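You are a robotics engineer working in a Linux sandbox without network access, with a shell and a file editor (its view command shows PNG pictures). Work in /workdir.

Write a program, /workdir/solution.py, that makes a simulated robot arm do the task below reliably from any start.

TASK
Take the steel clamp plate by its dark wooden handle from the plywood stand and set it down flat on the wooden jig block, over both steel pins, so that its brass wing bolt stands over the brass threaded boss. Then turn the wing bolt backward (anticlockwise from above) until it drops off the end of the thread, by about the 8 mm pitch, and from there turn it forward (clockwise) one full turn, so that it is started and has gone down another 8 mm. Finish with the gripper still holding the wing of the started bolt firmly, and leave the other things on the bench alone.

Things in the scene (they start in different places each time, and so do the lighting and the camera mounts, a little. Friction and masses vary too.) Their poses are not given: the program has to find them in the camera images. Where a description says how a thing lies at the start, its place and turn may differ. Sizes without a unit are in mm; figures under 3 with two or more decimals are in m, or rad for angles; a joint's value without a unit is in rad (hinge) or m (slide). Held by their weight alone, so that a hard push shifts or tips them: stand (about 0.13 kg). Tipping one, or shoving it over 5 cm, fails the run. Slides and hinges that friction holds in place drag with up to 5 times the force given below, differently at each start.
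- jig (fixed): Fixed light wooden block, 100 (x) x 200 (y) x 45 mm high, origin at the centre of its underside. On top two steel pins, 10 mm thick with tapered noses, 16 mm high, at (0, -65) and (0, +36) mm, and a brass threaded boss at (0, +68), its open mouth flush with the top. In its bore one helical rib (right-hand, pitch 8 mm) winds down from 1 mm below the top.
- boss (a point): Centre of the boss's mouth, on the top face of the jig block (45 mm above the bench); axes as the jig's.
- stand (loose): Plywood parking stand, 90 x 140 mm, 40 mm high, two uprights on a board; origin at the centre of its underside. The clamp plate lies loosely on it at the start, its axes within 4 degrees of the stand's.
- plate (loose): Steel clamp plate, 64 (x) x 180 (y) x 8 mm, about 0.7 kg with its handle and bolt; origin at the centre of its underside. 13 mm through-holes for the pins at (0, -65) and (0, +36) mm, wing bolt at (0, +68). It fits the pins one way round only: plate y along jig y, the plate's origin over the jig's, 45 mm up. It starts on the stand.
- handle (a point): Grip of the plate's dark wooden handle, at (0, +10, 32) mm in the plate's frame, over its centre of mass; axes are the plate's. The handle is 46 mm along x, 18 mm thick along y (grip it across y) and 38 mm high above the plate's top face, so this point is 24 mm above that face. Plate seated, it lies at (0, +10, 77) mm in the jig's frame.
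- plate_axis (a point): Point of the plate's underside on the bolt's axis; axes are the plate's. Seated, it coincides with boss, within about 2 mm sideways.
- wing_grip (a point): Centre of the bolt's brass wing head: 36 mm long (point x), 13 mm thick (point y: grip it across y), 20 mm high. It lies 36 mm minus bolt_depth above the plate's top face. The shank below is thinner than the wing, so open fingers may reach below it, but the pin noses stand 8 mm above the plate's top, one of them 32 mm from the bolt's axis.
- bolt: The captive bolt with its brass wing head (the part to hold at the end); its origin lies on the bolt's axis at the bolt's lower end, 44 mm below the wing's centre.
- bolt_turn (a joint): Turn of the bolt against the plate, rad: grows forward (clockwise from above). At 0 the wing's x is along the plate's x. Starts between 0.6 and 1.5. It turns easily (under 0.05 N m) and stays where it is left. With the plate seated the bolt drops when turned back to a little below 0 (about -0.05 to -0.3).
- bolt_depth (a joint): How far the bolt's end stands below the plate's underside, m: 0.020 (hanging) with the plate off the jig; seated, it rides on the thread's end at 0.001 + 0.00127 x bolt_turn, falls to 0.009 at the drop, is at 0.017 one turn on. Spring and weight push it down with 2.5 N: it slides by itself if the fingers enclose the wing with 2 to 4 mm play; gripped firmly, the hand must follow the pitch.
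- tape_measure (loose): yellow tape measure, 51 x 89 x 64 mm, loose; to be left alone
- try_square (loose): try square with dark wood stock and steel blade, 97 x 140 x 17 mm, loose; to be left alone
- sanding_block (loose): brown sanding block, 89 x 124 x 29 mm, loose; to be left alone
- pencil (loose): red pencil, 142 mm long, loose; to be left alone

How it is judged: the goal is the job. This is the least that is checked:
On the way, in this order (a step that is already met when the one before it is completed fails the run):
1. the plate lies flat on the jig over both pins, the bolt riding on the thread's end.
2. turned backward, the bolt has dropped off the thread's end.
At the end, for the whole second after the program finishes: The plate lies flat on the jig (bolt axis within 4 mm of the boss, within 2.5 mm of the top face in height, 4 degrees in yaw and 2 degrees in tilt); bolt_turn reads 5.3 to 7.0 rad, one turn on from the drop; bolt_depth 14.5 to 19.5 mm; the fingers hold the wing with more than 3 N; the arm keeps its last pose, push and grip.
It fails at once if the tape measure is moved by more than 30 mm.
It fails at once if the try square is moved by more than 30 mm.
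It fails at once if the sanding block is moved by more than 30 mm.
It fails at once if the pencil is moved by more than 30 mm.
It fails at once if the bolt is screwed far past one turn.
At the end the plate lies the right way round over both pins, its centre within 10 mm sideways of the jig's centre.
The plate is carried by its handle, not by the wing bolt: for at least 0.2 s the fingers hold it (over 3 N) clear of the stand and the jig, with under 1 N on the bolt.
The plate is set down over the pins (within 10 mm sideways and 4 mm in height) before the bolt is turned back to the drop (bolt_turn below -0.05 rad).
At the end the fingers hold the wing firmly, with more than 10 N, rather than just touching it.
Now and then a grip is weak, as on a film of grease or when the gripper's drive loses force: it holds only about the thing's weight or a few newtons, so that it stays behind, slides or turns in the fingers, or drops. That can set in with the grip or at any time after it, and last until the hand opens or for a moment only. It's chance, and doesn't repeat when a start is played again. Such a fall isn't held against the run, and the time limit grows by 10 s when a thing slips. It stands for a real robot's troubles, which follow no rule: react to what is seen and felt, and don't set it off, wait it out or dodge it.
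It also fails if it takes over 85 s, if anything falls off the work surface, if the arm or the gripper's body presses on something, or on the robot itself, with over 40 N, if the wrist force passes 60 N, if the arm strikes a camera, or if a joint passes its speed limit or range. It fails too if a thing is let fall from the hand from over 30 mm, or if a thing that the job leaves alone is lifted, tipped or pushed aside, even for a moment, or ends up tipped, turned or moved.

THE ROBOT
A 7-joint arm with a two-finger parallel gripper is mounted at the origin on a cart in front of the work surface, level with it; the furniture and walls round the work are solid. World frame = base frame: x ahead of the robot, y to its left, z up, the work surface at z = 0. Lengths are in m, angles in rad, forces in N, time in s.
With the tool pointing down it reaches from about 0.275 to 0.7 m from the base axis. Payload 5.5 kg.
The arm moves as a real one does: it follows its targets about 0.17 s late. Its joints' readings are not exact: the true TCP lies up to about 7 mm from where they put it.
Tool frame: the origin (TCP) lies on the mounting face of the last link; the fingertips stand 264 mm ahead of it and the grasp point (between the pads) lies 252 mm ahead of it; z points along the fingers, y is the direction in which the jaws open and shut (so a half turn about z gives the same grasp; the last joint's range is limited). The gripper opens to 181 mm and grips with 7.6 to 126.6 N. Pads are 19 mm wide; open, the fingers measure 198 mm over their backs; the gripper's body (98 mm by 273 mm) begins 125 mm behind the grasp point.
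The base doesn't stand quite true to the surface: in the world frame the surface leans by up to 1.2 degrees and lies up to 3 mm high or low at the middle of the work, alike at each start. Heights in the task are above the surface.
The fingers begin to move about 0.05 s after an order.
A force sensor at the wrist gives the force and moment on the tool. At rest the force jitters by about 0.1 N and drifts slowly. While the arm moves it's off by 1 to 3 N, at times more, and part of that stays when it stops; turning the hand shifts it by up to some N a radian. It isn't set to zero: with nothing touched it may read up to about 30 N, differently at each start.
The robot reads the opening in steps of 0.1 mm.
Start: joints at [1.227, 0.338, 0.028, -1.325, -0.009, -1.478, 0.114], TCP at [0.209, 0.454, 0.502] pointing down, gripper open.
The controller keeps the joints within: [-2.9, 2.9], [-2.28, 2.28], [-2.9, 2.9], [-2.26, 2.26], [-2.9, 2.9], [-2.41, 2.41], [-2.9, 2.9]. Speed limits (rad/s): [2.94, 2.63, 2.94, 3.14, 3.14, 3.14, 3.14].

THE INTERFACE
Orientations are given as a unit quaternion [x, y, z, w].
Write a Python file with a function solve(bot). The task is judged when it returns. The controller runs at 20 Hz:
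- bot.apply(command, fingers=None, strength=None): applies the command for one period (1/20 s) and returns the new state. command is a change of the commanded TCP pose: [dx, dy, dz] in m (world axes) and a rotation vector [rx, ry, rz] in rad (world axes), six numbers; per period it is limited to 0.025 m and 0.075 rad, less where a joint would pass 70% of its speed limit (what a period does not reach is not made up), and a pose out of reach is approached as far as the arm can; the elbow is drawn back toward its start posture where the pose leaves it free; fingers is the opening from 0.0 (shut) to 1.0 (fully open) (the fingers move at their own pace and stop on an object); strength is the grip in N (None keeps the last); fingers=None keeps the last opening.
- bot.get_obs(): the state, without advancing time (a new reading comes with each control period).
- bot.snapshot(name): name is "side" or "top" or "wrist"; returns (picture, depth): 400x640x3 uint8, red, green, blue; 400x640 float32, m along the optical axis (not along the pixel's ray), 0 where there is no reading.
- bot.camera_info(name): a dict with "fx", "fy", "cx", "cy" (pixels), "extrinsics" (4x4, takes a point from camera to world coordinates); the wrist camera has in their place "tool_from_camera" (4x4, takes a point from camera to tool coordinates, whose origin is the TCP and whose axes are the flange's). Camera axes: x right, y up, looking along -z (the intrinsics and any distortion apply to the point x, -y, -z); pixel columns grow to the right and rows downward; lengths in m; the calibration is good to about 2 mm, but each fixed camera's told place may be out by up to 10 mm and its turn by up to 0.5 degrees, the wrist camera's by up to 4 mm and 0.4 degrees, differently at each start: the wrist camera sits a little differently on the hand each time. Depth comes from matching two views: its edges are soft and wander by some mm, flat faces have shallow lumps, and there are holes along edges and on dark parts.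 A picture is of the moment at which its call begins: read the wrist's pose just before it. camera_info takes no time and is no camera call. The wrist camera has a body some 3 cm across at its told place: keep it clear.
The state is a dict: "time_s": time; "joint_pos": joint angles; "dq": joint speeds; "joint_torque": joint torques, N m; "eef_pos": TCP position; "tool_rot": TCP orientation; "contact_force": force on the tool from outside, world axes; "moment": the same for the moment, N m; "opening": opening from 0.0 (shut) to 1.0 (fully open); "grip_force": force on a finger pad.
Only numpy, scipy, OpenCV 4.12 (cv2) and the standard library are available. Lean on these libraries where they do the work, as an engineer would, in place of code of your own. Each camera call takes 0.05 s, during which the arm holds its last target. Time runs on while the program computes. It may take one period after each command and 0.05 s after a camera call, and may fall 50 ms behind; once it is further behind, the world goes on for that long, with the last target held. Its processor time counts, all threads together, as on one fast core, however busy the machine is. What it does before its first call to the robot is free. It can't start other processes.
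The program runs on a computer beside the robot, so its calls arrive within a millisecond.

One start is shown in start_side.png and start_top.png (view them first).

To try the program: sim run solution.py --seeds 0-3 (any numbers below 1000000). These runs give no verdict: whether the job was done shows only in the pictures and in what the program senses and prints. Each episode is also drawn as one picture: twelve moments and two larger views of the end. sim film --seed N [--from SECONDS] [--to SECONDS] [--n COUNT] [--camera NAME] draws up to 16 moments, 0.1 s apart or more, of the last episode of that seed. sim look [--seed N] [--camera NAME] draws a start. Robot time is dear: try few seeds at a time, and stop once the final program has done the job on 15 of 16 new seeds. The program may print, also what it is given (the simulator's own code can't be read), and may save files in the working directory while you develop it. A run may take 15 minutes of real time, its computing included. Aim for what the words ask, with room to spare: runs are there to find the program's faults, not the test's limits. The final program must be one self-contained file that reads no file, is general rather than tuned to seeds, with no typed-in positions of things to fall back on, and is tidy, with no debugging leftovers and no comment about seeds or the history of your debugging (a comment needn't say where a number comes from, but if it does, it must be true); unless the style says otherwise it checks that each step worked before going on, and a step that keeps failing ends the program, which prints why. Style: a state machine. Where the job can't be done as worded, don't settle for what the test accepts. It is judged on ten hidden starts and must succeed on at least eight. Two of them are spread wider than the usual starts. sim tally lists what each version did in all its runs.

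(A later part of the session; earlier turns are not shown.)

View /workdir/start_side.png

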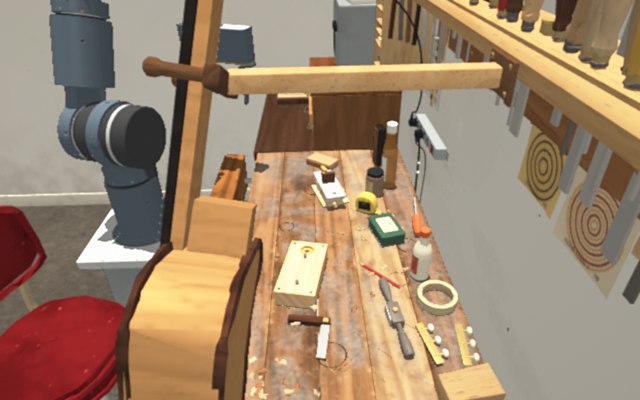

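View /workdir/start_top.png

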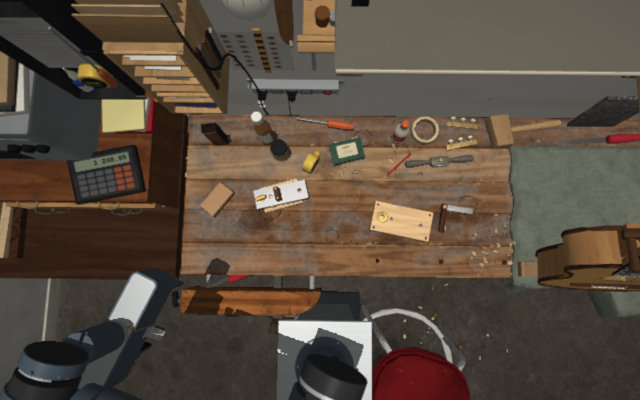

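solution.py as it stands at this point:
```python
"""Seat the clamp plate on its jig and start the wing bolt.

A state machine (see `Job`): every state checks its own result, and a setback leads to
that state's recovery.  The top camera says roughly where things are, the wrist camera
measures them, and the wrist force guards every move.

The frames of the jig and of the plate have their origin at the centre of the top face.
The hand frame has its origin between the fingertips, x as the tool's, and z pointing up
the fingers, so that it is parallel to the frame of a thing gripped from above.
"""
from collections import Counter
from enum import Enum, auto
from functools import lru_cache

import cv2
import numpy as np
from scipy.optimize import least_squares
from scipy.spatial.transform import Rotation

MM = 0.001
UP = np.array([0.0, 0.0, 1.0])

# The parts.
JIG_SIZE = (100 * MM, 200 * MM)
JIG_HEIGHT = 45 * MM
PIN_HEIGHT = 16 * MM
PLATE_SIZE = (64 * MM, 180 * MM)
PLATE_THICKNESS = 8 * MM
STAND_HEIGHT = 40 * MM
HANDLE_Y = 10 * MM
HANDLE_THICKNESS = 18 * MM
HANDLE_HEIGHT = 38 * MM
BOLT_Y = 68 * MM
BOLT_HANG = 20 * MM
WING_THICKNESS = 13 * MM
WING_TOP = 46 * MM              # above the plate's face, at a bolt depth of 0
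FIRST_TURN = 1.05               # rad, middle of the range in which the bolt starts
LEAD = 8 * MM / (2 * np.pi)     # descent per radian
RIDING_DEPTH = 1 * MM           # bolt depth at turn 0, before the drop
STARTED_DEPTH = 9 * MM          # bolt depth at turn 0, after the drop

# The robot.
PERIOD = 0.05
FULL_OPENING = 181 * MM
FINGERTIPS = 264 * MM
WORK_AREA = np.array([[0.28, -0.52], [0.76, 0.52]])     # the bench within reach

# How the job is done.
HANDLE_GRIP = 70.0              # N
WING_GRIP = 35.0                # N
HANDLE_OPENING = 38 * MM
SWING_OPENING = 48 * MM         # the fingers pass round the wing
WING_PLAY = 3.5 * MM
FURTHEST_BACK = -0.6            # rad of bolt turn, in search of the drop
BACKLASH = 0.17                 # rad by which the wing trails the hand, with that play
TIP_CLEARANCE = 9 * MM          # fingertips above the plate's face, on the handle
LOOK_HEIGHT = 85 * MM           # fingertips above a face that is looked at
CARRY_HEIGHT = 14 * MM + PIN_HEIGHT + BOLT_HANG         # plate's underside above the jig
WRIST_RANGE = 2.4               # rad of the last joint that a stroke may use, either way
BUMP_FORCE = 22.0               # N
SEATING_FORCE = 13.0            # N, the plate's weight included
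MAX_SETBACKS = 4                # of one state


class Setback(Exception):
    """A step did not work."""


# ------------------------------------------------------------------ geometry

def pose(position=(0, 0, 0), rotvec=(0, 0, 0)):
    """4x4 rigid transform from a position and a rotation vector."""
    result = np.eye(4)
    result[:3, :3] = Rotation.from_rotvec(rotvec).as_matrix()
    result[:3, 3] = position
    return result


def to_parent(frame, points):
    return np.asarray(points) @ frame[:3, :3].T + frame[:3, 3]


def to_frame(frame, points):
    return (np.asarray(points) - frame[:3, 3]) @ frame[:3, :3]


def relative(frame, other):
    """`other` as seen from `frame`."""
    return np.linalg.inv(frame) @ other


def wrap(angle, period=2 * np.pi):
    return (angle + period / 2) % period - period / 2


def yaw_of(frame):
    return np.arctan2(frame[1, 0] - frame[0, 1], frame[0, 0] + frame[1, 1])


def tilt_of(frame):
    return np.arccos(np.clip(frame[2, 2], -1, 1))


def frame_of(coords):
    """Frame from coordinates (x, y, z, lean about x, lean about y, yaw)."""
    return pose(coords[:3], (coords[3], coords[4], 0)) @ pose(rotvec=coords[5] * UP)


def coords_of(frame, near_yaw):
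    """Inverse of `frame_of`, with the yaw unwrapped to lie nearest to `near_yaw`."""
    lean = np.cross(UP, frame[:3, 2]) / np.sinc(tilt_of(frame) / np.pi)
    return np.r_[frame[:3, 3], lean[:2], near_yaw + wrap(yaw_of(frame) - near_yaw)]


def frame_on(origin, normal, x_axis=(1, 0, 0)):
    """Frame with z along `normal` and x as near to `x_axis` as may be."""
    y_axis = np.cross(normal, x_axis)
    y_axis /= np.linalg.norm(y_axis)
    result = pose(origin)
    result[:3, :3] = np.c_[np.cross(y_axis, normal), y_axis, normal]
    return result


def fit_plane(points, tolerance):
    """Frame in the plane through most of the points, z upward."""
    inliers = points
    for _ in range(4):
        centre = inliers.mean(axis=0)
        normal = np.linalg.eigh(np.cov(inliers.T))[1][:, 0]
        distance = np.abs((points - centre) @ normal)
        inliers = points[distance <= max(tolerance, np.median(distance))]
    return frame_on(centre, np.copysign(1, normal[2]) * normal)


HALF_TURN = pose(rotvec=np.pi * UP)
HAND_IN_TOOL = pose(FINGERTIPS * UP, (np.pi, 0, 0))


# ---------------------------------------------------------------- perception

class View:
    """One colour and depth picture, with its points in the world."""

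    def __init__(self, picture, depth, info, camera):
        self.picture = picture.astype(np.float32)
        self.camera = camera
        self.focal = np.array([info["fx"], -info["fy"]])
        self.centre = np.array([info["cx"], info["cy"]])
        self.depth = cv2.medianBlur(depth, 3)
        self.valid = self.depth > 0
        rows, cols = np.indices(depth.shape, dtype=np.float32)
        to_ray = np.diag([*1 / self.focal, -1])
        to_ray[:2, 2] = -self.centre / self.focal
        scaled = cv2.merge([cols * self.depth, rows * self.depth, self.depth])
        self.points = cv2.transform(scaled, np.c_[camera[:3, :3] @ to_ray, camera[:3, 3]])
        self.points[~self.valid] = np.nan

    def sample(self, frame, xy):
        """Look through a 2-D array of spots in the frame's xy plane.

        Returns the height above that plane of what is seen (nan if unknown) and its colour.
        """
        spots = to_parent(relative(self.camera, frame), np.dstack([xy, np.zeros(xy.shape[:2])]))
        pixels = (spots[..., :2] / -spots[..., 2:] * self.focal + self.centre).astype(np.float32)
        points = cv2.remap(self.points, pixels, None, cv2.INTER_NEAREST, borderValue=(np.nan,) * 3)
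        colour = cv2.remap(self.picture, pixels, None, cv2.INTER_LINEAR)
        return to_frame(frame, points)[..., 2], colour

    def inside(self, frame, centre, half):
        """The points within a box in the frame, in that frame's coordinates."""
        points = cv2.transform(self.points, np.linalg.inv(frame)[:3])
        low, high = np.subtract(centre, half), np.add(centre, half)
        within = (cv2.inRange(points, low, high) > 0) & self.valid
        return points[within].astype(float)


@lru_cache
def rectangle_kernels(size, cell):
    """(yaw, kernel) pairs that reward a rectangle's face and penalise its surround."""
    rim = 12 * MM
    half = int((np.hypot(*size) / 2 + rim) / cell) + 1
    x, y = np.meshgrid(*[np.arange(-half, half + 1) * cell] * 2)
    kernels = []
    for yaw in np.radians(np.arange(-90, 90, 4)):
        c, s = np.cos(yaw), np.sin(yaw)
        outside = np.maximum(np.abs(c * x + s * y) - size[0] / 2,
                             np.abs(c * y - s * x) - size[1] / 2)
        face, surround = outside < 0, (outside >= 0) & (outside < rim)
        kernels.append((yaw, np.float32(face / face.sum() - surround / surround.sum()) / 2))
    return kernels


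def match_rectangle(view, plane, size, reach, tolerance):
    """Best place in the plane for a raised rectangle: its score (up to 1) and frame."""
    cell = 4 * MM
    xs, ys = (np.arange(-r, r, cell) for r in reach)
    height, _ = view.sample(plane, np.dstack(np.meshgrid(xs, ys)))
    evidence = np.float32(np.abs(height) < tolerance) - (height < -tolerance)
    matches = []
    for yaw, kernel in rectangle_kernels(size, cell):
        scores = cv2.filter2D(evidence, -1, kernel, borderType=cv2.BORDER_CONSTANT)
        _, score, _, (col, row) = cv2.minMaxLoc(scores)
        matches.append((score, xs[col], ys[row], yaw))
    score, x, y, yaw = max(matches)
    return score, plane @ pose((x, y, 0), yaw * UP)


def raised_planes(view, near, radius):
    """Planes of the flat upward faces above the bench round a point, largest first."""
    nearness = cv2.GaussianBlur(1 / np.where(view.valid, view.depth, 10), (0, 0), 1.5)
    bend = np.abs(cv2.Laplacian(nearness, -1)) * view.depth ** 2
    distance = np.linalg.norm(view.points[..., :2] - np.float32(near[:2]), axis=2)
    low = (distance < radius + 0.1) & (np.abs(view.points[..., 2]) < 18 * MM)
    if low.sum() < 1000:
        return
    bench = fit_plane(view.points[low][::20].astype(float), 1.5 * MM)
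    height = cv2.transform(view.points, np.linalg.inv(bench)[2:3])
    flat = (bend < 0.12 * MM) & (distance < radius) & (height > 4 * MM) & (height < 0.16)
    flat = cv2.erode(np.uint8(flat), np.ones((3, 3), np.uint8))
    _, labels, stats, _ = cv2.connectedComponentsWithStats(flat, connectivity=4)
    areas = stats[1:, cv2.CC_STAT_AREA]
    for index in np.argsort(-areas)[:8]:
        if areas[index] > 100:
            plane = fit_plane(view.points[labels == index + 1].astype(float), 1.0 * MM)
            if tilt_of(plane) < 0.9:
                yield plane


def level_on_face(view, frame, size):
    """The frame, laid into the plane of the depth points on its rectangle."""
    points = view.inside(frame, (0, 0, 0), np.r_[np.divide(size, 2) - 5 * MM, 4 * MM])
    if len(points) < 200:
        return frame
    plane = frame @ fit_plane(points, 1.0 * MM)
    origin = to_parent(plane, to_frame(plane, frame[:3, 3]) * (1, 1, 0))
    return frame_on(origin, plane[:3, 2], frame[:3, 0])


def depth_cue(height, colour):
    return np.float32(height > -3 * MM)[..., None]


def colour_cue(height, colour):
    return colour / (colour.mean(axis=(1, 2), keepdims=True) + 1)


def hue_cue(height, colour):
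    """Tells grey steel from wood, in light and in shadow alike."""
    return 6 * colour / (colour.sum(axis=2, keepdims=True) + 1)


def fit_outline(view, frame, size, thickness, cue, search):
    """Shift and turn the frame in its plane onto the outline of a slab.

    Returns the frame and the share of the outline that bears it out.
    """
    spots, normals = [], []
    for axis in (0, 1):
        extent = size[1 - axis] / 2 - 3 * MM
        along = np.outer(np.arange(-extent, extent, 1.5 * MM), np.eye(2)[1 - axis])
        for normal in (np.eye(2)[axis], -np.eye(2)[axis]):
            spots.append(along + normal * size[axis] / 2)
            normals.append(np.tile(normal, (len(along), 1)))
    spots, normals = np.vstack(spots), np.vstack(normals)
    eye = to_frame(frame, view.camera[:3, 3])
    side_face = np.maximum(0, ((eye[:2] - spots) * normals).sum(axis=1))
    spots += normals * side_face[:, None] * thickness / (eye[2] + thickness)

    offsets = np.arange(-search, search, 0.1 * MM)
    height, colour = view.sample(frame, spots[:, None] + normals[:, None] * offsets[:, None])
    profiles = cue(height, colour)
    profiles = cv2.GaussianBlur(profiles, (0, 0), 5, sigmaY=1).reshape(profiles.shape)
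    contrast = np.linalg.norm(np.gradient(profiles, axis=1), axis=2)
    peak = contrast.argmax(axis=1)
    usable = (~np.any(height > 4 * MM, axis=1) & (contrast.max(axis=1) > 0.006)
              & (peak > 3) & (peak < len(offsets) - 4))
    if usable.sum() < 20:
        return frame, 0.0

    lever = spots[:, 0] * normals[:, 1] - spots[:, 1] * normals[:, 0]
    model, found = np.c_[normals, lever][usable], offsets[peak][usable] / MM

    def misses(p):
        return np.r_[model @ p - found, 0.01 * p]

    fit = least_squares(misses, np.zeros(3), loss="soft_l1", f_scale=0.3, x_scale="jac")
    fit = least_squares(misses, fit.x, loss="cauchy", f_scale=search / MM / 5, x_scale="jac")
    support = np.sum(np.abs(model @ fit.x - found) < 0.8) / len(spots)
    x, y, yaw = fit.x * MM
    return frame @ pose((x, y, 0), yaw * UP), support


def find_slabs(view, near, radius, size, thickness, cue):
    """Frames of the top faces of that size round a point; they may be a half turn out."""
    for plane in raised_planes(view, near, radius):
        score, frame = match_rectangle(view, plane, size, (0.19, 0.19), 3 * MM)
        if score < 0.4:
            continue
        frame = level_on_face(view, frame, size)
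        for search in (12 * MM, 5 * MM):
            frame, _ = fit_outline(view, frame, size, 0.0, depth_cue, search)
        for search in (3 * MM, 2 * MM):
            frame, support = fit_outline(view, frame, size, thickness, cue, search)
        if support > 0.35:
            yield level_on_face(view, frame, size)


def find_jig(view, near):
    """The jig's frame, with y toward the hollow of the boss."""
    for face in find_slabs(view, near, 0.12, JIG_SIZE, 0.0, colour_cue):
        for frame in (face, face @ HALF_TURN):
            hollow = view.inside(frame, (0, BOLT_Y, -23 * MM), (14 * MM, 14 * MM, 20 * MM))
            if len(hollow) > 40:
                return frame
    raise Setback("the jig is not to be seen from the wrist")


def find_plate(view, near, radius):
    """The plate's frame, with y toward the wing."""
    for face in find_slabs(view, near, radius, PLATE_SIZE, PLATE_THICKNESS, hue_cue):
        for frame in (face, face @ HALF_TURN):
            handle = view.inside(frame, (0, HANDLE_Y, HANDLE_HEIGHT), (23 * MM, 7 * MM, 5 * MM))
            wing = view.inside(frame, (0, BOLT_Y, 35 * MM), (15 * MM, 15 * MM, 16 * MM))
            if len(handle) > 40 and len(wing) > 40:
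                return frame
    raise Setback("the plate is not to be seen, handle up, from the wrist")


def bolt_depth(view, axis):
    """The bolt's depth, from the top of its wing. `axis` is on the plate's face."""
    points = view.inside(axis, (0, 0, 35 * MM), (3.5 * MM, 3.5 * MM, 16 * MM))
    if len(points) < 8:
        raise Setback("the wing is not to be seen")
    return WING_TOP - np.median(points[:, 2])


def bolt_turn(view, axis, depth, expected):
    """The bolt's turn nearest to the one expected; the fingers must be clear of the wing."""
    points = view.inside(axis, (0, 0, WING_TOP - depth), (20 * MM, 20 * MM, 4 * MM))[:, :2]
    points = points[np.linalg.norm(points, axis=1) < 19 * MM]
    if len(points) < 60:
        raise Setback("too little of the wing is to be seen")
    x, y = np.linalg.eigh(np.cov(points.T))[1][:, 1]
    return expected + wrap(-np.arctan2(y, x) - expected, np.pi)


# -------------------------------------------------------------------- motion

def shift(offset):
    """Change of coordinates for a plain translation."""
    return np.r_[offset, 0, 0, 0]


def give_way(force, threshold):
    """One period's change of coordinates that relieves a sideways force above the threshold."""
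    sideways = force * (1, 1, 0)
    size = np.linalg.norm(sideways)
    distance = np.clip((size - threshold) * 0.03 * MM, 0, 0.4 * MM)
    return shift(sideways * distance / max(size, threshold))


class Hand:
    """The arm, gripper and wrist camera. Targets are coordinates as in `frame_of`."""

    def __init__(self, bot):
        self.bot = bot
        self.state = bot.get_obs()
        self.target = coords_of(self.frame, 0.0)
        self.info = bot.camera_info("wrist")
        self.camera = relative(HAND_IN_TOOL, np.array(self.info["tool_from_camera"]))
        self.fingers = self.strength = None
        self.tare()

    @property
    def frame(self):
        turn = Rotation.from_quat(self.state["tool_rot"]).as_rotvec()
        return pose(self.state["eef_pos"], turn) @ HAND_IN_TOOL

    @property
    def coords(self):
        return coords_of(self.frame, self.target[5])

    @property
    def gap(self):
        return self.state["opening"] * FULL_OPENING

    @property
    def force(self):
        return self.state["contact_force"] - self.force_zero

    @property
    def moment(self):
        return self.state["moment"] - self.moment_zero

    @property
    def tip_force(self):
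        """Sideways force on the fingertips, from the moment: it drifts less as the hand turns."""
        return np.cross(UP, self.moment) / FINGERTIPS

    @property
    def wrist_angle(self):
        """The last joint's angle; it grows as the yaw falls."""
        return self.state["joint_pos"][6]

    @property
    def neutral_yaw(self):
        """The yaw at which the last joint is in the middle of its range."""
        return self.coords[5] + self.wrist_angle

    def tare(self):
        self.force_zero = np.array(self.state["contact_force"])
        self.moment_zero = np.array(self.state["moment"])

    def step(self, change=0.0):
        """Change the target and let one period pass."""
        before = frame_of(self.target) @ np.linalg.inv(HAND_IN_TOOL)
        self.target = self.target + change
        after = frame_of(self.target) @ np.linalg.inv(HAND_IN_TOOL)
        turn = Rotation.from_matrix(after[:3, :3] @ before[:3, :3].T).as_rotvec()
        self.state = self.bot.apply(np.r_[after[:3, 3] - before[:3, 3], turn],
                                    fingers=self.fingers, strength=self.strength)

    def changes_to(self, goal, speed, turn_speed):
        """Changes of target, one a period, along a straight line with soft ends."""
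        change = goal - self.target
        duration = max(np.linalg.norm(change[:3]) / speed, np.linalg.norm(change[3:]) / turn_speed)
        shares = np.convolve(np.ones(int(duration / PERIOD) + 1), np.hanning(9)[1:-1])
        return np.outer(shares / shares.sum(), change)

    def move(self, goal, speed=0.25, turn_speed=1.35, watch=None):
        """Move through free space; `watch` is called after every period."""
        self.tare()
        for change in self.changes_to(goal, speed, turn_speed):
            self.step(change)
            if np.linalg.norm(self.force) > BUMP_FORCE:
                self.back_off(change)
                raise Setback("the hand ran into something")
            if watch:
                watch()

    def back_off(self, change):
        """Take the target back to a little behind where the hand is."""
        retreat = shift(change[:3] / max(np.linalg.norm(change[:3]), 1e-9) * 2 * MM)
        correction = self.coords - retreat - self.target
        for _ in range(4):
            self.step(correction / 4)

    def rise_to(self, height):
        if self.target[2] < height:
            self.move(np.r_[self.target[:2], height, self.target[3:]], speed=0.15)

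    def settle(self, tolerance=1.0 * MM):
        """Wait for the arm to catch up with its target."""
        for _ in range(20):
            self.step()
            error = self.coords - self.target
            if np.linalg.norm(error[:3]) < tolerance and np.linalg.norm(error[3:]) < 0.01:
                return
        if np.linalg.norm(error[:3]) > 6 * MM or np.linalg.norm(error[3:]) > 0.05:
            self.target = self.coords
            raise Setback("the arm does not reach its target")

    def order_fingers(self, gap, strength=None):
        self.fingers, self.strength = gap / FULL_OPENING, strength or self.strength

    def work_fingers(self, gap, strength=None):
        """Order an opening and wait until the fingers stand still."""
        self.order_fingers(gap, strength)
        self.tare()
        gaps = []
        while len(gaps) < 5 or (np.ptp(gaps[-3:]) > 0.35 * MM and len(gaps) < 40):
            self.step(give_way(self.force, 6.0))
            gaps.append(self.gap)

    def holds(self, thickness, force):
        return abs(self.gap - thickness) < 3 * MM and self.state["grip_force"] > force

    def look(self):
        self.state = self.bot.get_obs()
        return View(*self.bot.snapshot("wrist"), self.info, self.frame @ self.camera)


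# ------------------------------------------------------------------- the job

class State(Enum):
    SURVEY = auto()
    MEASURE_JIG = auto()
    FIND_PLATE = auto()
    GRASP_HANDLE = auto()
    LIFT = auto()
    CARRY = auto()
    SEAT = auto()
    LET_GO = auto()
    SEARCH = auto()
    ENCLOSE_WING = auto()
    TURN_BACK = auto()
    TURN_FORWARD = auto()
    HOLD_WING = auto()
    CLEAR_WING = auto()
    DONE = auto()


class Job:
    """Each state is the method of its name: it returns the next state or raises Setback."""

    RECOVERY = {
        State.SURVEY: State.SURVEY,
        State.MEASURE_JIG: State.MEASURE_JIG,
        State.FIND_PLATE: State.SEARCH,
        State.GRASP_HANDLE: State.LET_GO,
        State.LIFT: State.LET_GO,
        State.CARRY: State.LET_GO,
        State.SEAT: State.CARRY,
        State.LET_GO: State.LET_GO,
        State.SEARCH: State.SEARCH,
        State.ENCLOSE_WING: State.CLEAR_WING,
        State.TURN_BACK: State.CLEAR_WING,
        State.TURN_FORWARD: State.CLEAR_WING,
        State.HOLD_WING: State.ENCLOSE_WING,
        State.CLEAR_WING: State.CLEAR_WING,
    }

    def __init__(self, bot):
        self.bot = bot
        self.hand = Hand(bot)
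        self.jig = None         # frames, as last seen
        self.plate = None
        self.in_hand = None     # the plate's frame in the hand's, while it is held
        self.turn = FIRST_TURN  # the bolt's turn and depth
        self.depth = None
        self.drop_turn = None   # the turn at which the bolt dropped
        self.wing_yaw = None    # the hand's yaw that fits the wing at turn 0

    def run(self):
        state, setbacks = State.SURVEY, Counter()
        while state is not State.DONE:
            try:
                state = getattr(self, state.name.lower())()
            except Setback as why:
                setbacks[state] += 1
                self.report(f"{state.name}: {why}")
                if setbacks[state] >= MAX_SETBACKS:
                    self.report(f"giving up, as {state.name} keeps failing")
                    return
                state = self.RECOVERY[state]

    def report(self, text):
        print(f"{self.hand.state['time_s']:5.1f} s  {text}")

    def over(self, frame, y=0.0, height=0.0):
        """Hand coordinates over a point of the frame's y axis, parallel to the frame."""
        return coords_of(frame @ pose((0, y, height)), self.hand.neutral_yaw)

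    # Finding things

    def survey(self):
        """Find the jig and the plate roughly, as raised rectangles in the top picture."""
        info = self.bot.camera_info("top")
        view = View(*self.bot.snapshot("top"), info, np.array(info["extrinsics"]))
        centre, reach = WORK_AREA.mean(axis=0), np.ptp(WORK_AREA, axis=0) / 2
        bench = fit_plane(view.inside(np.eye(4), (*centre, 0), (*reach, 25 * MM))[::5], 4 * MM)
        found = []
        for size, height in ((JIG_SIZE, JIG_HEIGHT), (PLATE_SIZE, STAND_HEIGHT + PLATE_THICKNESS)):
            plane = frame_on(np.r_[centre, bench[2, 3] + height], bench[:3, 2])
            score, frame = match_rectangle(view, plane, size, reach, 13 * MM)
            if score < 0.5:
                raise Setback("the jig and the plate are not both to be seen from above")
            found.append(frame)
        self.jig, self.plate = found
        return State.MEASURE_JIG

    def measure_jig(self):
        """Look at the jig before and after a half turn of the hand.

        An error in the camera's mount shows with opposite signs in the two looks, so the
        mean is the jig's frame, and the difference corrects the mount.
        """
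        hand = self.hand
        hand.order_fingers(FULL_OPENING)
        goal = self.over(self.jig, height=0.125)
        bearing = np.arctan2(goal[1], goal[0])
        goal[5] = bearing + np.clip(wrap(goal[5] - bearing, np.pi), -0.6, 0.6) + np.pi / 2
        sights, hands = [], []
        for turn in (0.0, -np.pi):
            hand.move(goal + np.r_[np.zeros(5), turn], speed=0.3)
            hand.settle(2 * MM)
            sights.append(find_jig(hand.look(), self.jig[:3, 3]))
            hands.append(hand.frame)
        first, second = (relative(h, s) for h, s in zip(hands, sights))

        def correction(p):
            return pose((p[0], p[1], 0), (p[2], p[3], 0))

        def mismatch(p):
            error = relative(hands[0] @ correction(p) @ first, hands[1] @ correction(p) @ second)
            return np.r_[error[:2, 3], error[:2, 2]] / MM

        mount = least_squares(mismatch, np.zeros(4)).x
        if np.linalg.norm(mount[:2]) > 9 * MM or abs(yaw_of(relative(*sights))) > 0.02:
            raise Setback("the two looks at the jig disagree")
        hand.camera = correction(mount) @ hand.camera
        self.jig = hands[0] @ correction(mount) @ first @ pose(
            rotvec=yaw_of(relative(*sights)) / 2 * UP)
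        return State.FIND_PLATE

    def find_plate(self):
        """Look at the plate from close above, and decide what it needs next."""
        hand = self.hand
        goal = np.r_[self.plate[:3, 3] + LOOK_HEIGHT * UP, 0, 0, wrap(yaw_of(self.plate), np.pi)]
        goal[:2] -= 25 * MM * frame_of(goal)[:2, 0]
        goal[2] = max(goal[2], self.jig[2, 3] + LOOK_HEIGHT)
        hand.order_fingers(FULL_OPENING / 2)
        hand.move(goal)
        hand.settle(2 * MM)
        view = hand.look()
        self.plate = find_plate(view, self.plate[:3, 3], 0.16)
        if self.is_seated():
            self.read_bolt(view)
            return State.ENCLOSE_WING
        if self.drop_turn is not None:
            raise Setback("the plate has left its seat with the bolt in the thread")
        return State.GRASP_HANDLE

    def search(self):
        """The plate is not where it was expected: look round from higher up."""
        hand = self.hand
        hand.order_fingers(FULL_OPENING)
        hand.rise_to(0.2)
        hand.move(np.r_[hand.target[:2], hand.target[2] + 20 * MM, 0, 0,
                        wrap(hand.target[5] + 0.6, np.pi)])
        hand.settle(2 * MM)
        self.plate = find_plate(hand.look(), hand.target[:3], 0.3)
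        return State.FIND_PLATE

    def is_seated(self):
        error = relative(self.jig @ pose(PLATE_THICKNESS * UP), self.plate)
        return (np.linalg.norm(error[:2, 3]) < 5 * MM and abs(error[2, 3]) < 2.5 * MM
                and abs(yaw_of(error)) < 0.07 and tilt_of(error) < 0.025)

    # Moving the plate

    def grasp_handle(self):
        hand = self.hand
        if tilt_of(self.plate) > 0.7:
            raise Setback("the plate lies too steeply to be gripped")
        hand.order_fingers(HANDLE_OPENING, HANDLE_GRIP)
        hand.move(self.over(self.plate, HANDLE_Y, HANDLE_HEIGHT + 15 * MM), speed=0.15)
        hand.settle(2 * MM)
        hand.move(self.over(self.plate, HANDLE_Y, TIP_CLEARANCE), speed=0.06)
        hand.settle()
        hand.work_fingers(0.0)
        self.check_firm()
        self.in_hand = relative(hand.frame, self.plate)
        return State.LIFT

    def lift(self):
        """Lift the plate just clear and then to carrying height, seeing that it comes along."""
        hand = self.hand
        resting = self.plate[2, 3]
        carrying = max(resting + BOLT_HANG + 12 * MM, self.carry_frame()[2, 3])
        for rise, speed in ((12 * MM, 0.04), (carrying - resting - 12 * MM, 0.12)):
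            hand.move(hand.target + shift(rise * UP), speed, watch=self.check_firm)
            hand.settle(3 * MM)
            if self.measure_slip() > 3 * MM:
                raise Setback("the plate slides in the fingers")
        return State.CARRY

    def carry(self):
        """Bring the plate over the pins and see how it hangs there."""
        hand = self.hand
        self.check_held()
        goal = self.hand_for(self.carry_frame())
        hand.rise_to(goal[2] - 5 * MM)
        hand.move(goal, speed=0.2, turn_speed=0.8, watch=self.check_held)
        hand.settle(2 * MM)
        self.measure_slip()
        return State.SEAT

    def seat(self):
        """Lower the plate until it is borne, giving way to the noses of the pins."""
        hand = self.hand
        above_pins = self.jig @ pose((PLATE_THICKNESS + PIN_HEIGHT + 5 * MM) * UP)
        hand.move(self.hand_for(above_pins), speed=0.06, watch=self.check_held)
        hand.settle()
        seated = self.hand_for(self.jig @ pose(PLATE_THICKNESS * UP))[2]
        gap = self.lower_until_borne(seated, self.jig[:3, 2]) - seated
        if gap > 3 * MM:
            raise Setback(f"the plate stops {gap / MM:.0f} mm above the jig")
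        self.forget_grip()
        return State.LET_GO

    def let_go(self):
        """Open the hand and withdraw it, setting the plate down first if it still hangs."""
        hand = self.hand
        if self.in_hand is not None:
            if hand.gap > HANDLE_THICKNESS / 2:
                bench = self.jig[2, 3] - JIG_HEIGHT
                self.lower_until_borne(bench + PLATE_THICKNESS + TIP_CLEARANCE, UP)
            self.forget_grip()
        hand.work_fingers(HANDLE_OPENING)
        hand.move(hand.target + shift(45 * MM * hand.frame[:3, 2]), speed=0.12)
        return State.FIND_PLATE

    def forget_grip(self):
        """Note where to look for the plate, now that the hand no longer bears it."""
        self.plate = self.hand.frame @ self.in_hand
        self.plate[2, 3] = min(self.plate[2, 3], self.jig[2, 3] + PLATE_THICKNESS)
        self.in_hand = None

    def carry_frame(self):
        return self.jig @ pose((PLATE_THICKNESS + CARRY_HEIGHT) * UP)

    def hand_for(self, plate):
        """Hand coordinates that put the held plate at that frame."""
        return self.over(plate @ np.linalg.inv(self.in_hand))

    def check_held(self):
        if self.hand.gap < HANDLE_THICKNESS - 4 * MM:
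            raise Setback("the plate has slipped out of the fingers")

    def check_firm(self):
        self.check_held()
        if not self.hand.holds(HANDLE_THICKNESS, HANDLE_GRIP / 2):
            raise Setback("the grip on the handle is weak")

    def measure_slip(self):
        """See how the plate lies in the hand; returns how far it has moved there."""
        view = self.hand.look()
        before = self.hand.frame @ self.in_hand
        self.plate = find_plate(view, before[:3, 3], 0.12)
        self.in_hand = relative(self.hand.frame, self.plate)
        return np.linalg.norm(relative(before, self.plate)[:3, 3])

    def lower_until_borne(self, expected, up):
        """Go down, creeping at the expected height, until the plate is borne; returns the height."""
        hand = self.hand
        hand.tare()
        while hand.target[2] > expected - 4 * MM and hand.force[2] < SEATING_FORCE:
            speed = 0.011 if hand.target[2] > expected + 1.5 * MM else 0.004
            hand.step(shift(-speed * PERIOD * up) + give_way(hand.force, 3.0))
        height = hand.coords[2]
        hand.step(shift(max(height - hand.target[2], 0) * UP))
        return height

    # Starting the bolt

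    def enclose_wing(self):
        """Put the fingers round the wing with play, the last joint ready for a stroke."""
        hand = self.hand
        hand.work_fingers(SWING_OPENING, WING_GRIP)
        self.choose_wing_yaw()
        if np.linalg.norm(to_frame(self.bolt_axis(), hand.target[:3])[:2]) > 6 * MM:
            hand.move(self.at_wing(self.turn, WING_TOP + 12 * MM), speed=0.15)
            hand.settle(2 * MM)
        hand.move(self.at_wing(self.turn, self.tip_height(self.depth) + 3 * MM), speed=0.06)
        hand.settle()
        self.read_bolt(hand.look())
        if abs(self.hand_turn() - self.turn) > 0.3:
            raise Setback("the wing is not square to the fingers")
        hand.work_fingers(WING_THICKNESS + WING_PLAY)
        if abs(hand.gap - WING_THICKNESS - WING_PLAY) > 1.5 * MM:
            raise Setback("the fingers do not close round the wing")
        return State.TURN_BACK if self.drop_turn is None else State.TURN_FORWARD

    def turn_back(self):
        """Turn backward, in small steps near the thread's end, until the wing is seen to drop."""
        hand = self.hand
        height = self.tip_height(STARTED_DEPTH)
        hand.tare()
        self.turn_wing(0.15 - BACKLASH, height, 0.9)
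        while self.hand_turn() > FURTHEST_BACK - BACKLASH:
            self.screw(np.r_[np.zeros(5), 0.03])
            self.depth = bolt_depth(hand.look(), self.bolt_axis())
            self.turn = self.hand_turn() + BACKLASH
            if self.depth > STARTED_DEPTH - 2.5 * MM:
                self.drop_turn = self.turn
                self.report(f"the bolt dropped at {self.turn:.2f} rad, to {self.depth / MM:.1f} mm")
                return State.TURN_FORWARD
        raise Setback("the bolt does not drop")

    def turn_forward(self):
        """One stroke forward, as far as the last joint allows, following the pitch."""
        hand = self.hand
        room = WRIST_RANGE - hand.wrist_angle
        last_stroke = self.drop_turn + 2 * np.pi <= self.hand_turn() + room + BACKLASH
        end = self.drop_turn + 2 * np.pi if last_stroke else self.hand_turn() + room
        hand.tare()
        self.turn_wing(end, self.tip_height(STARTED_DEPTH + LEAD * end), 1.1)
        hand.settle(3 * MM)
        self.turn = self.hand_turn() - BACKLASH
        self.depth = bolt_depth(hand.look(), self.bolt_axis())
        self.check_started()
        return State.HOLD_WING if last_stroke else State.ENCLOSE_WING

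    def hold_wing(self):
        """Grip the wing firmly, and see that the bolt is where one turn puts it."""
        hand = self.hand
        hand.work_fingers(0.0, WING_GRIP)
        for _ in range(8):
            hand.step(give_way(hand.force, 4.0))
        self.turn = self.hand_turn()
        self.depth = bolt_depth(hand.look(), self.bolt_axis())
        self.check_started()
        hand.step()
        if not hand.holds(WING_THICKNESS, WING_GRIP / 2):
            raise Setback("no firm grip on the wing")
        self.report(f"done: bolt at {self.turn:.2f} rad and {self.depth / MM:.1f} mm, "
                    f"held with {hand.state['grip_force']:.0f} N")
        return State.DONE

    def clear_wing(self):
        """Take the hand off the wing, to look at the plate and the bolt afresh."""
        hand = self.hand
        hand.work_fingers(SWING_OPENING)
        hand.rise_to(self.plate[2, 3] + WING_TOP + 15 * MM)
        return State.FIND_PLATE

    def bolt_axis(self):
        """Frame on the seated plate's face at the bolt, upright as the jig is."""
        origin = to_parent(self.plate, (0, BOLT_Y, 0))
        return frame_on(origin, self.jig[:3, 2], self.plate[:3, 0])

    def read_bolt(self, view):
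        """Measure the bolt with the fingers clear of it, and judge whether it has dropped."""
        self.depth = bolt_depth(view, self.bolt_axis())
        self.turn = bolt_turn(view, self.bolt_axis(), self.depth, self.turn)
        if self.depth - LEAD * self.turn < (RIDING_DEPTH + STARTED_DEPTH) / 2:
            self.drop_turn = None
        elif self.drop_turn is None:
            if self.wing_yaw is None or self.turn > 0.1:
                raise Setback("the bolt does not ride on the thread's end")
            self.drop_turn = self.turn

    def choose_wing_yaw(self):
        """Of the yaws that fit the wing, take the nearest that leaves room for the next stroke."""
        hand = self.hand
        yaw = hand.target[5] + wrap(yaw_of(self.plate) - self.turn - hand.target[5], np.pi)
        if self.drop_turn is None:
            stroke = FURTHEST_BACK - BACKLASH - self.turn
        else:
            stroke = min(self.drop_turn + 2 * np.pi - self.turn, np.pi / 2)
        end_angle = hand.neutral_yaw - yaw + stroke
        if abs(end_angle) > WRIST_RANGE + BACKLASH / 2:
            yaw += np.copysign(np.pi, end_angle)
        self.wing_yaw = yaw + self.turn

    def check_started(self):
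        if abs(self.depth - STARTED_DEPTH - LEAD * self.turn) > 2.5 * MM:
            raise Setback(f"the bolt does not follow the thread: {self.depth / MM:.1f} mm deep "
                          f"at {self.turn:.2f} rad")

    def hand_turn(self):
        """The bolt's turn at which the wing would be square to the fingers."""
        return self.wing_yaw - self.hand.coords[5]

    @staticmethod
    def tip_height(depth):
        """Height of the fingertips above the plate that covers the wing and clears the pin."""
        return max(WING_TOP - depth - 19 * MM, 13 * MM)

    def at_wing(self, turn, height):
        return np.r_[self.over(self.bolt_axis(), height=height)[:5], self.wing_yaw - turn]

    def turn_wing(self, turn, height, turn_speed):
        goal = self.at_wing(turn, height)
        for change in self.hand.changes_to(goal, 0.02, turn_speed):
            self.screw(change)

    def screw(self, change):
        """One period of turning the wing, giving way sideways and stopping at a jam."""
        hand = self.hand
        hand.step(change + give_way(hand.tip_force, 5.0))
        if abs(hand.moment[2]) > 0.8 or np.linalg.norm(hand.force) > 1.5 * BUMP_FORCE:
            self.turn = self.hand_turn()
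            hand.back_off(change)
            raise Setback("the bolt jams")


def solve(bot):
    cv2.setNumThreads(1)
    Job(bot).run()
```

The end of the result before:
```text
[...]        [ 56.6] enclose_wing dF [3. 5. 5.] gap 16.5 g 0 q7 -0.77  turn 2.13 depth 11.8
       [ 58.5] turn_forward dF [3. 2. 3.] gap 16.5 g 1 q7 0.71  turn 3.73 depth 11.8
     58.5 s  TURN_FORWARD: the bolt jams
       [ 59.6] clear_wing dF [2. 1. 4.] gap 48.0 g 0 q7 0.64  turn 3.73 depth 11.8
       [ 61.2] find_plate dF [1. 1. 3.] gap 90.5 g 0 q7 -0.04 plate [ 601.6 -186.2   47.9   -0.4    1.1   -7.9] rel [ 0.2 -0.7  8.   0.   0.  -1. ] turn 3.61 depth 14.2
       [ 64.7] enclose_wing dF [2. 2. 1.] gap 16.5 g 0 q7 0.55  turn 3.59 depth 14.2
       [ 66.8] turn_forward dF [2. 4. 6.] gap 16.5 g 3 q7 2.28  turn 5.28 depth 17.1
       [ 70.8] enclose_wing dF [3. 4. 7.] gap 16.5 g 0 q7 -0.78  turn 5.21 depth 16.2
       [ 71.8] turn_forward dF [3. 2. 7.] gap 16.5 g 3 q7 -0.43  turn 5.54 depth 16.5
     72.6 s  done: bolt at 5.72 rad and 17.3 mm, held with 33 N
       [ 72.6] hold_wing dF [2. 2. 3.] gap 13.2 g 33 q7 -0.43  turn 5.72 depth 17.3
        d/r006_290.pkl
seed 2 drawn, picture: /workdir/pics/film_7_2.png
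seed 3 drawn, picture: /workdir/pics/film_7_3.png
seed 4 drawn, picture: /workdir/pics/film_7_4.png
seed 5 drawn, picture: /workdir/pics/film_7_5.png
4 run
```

```bash
cd /workdir; rm d/r00[3-6]*; python3 - <<'E'
s=open('solution.py').read()
def rep(a,b):
    global s
    assert s.count(a)==1,(s.count(a),a)
    s=s.replace(a,b)
a=s.index("    def turn_back(self):"); b=s.index("    def turn_forward(self):")
s=s[:a]+'''    def turn_back(self):
        """Turn backward until the wing is seen to drop.

        The friction of a driving finger can hold the bolt up, so near the thread's end it is
        turned in small steps, and the fingers ease off before each look.
        """
        hand = self.hand
        height = self.tip_height(STARTED_DEPTH)
        for turn in np.arange(0.0, FURTHEST_BACK, -0.07):
            hand.order_fingers(WING_THICKNESS + WING_PLAY)
            self.turn_wing(turn - BACKLASH, height, 0.9)
            self.turn = self.hand_turn() + BACKLASH
            hand.work_fingers(WING_THICKNESS + 2.5 * WING_PLAY)
            self.depth = bolt_depth(hand.look(), self.bolt_axis())
            if self.has_dropped():
                self.drop_turn = self.turn
                self.report(f"the bolt dropped at {self.turn:.2f} rad, to {self.depth / MM:.1f} mm")
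                return State.TURN_FORWARD
        raise Setback("the bolt does not drop")

'''+s[b:]
rep('''        hand.tare()
        self.turn_wing(end, self.tip_height(STARTED_DEPTH + LEAD * end), 1.1)
''','''        self.turn_wing(end, self.tip_height(STARTED_DEPTH + LEAD * end), 1.1)
''')
rep('''            hand.order_fingers(WING_THICKNESS + WING_PLAY)
            self.turn_wing(turn''','''            self.turn_wing(turn''')
rep('''        if self.depth - LEAD * self.turn < (RIDING_DEPTH + STARTED_DEPTH) / 2:
''','''        if not self.has_dropped():
''')
rep('''    def check_started(self):''','''    def has_dropped(self):
        return self.depth - LEAD * self.turn > (RIDING_DEPTH + STARTED_DEPTH) / 2

    def check_started(self):''')
a=s.index("    def turn_wing(self"); b=s.index("def solve(bot)")
s=s[:a]+'''    def turn_wing(self, turn, height, turn_speed):
        """Turn the hand round the loosely enclosed wing, giving way sideways."""
        hand = self.hand
        hand.order_fingers(WING_THICKNESS + WING_PLAY)
        hand.tare()
        changes = hand.changes_to(self.at_wing(turn, height), 0.02, turn_speed)
        for change in np.vstack([changes, np.zeros((2, 6))]):
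            hand.step(change + give_way(hand.tip_force, 5.0))
            if abs(hand.moment[2]) > 0.8 or np.linalg.norm(hand.force) > 1.5 * BUMP_FORCE:
                self.turn = self.hand_turn()
                hand.back_off(change)
                raise Setback("the bolt jams")


'''+s[b:]
open('solution.py','w').write(s)
h=open('harness.txt').read()
h=h.replace("im=r[0],d=r[1]","im=r[0],d=r[1].astype(np.float32)")
h=h.replace("""    pickle.dump(dict(L=r.L,S=r.S),open(fn,'wb'))""","""    S=[s for s in r.S if s['st']!='turn_back'][:22]
    pickle.dump(dict(L=r.L,S=S),open(fn,'wb'))""")
h=h.replace("""fn='d/r%03d_%d.pkl'%(len(os.listdir('d')),int(abs(r.L[0]['contact_force'][0])*100) if r.L else 0)""","""fn='d/r%d.pkl'%(int.from_bytes(os.urandom(2),'big'))""")
open('harness.txt','w').write(h)
E
ls -la d; cat solution.py harness.txt > dev.py; sim run dev.py --seeds 2,5
```

```text
total 77824
drwxr-xr-x 2 agent agent     4096 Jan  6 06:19 .
drwxr-xr-x 4 agent agent     4096 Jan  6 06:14 ..
-rw-r--r-- 1 agent agent 16341167 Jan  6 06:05 g1.pkl
-rw-r--r-- 1 agent agent 57961454 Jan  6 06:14 r002_181.pkl
-rw-r--r-- 1 agent agent  5377806 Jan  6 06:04 start.pkl
seed 2: ran (50.57 s, 2.12 s of it while the program computed)
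  peaks (forces smoothed over 0.04 s; joint_speed as a share of its limit): {'wrist_N': 16.21, 'joint_speed': 0.44}
  printed:
       [  0.0] survey dF [0 0 0] gap 181.0 g 0 q7 0.11 
       [  6.8] measure_jig dF [2. 2. 2.] gap 181.0 g 0 q7 1.24 jig [ 517.8 -173.    40.5   -0.5    1.2   -1.8] mount [1.8 0.8 0.  0.1 0.  0. ]
       [  8.9] find_plate dF [2. 3. 2.] gap 90.5 g 0 q7 0.32 plate [458.6 170.8  42.2  -0.7   0.8  10.1] rel [-70.3 341.8   3.2  -0.2  -0.3  11.9]
       [ 11.6] grasp_handle dF [ 1.  3. 12.] gap 17.7 g 70 q7 0.32 inhand [-0.2 -9.9 -9.6 -0.   0.1 -0. ]
       [ 13.3] lift dF [ 3.  3. 20.] gap 17.7 g 70 q7 0.31 inhand [ -0.4 -10.3  -9.2  -0.    0.2  -0.1]
       [ 15.8] carry dF [1. 2. 2.] gap 17.7 g 70 q7 -0.19 inhand [ -0.5 -10.   -9.2  -0.1   0.2   0.1]
       [ 19.4] seat dF [ 3.  3. 22.] gap 17.7 g 70 q7 -0.16 
       [ 20.5] let_go dF [10. 11. 16.] gap 38.0 g 0 q7 -0.16 
       [ 21.6] find_plate dF [1. 1. 2.] gap 90.5 g 0 q7 -0.20 plate [ 518.6 -173.1   48.8   -0.4    0.9   -2.2] rel [ 0.7 -0.1  8.3  0.  -0.2 -0.4] turn 1.45 depth 3.2
       [ 25.8] enclose_wing dF [1. 2. 1.] gap 16.5 g 0 q7 1.36  turn 1.47 depth 2.4
     31.7 s  the bolt dropped at -0.27 rad, to 8.5 mm
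       [ 31.7] turn_back dF [3. 4. 6.] gap 21.7 g 0 q7 -0.45  turn -0.27 depth 8.5
       [ 34.9] turn_forward dF [3. 3. 2.] gap 16.5 g 1 q7 2.17  turn 2.23 depth 11.7
       [ 39.3] enclose_wing dF [4. 2. 2.] gap 16.5 g 0 q7 -0.85  turn 2.25 depth 11.6
       [ 42.8] turn_forward dF [3. 2. 4.] gap 16.5 g 1 q7 2.11  turn 5.30 depth 15.9
       [ 47.2] enclose_wing dF [3. 2. 3.] gap 16.5 g 0 q7 -0.92  turn 5.33 depth 15.8
       [ 48.3] turn_forward dF [2. 1. 4.] gap 16.5 g 1 q7 -0.31  turn 5.83 depth 16.3
     49.1 s  done: bolt at 6.01 rad and 16.3 mm, held with 34 N
       [ 49.1] hold_wing dF [1. 1. 3.] gap 13.0 g 34 q7 -0.30  turn 6.01 depth 16.3
        d/r22930.pkl
seed 5: ran (65.85 s, 2.8 s of it while the program computed)
  peaks (forces smoothed over 0.04 s; joint_speed as a share of its limit): {'wrist_N': 9.57, 'joint_speed': 0.45}
  printed:
       [  0.0] survey dF [0 0 0] gap 181.0 g 0 q7 0.11 
       [  7.0] measure_jig dF [3. 3. 2.] gap 181.0 g 0 q7 1.36 jig [ 601.3 -185.5   39.9   -0.4    1.1   -6.9] mount [-4.2  0.6 -0.  -0.  -0.   0. ]
       [  9.3] find_plate dF [1. 4. 1.] gap 90.5 g 0 q7 0.41 plate [623.6  94.4  40.5  -0.6   1.1  -6.5] rel [-11.7 280.5   3.2  -0.1  -0.    0.5]
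       [ 11.8] grasp_handle dF [1. 1. 3.] gap 17.7 g 70 q7 0.43 inhand [ -0.4 -10.   -9.7  -0.    0.1   0. ]
       [ 13.6] lift dF [ 4.  2. 13.] gap 17.7 g 70 q7 0.43 inhand [-1.  -9.7 -9.7  0.   0.1 -0.1]
       [ 15.8] carry dF [1. 2. 2.] gap 17.7 g 70 q7 -0.01 inhand [-1.  -9.7 -9.7  0.   0.1 -0.1]
       [ 19.6] seat dF [ 2.  3. 14.] gap 17.7 g 70 q7 -0.02 
       [ 20.7] let_go dF [3. 3. 8.] gap 38.0 g 0 q7 -0.01 
       [ 21.7] find_plate dF [2. 1. 2.] gap 90.5 g 0 q7 -0.05 plate [ 601.7 -185.8   47.9   -0.4    1.1   -7. ] rel [ 0.3 -0.4  8.   0.  -0.  -0.1] turn 1.29 depth 3.0
       [ 25.8] enclose_wing dF [2. 3. 1.] gap 16.5 g 0 q7 1.32  turn 1.31 depth 3.2
       [ 28.0] turn_back dF [ 4.  5. 10.] gap 16.5 g 2 q7 -0.01  turn -0.15 depth 3.2
     28.0 s  TURN_BACK: the bolt jams
       [ 29.1] clear_wing dF [2. 3. 6.] gap 48.0 g 0 q7 -0.03  turn -0.15 depth 3.2
       [ 29.9] find_plate dF [2. 2. 2.] gap 90.5 g 0 q7 -0.04 plate [ 601.2 -186.2   47.9   -0.4    1.    -6.5] rel [-0.2 -0.8  8.1  0.  -0.1  0.5] turn 0.12 depth 1.7
       [ 33.4] enclose_wing dF [2. 1. 1.] gap 16.5 g 0 q7 0.19  turn 0.04 depth 1.6
     38.1 s  the bolt dropped at -0.27 rad, to 9.1 mm
       [ 38.1] turn_back dF [3. 6. 5.] gap 21.7 g 0 q7 -0.36  turn -0.27 depth 9.1
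       [ 39.9] turn_forward dF [4. 5. 3.] gap 16.5 g 1 q7 0.96  turn 0.89 depth 9.1
     39.9 s  TURN_FORWARD: the bolt jams
       [ 41.0] clear_wing dF [2. 3. 3.] gap 48.0 g 0 q7 0.90  turn 0.89 depth 9.1
       [ 42.9] find_plate dF [2. 2. 2.] gap 90.5 g 0 q7 -0.05 plate [ 600.9 -186.3   47.9   -0.3    1.2   -6.7] rel [-0.4 -1.   8.   0.1  0.1  0.3] turn 0.98 depth 10.9
       [ 47.4] enclose_wing dF [4. 1. 1.] gap 16.5 g 0 q7 -2.02  turn 0.98 depth 10.7
       [ 50.7] turn_forward dF [3. 3. 5.] gap 16.5 g 1 q7 0.95  turn 4.07 depth 10.7
     50.7 s  TURN_FORWARD: the bolt jams
       [ 51.8] clear_wing dF [4. 2. 4.] gap 48.0 g 0 q7 0.91  turn 4.07 depth 10.7
       [ 53.1] find_plate dF [2. 1. 3.] gap 90.5 g 0 q7 -0.06 plate [ 601.8 -185.4   47.9   -0.4    1.1   -8.5] rel [ 0.4  0.   8.1  0.   0.  -1.6] turn 3.97 depth 14.9
       [ 56.7] enclose_wing dF [2. 2. 1.] gap 16.5 g 0 q7 0.91  turn 3.90 depth 14.9
       [ 58.5] turn_forward dF [3. 5. 4.] gap 16.5 g 3 q7 2.30  turn 5.29 depth 16.8
       [ 62.5] enclose_wing dF [3. 5. 5.] gap 16.5 g 0 q7 -0.76  turn 5.19 depth 16.2
       [ 63.8] turn_forward dF [3. 1. 7.] gap 16.5 g 3 q7 -0.15  turn 5.83 depth 17.3
     64.5 s  done: bolt at 6.02 rad and 17.2 mm, held with 33 N
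       [ 64.5] hold_wing dF [1. 0. 3.] gap 13.2 g 33 q7 -0.14  turn 6.02 depth 17.2
        d/r9809.pkl
seed 2 drawn, picture: /workdir/pics/film_9_2.png
seed 5 drawn, picture: /workdir/pics/film_9_5.png
2 run
```

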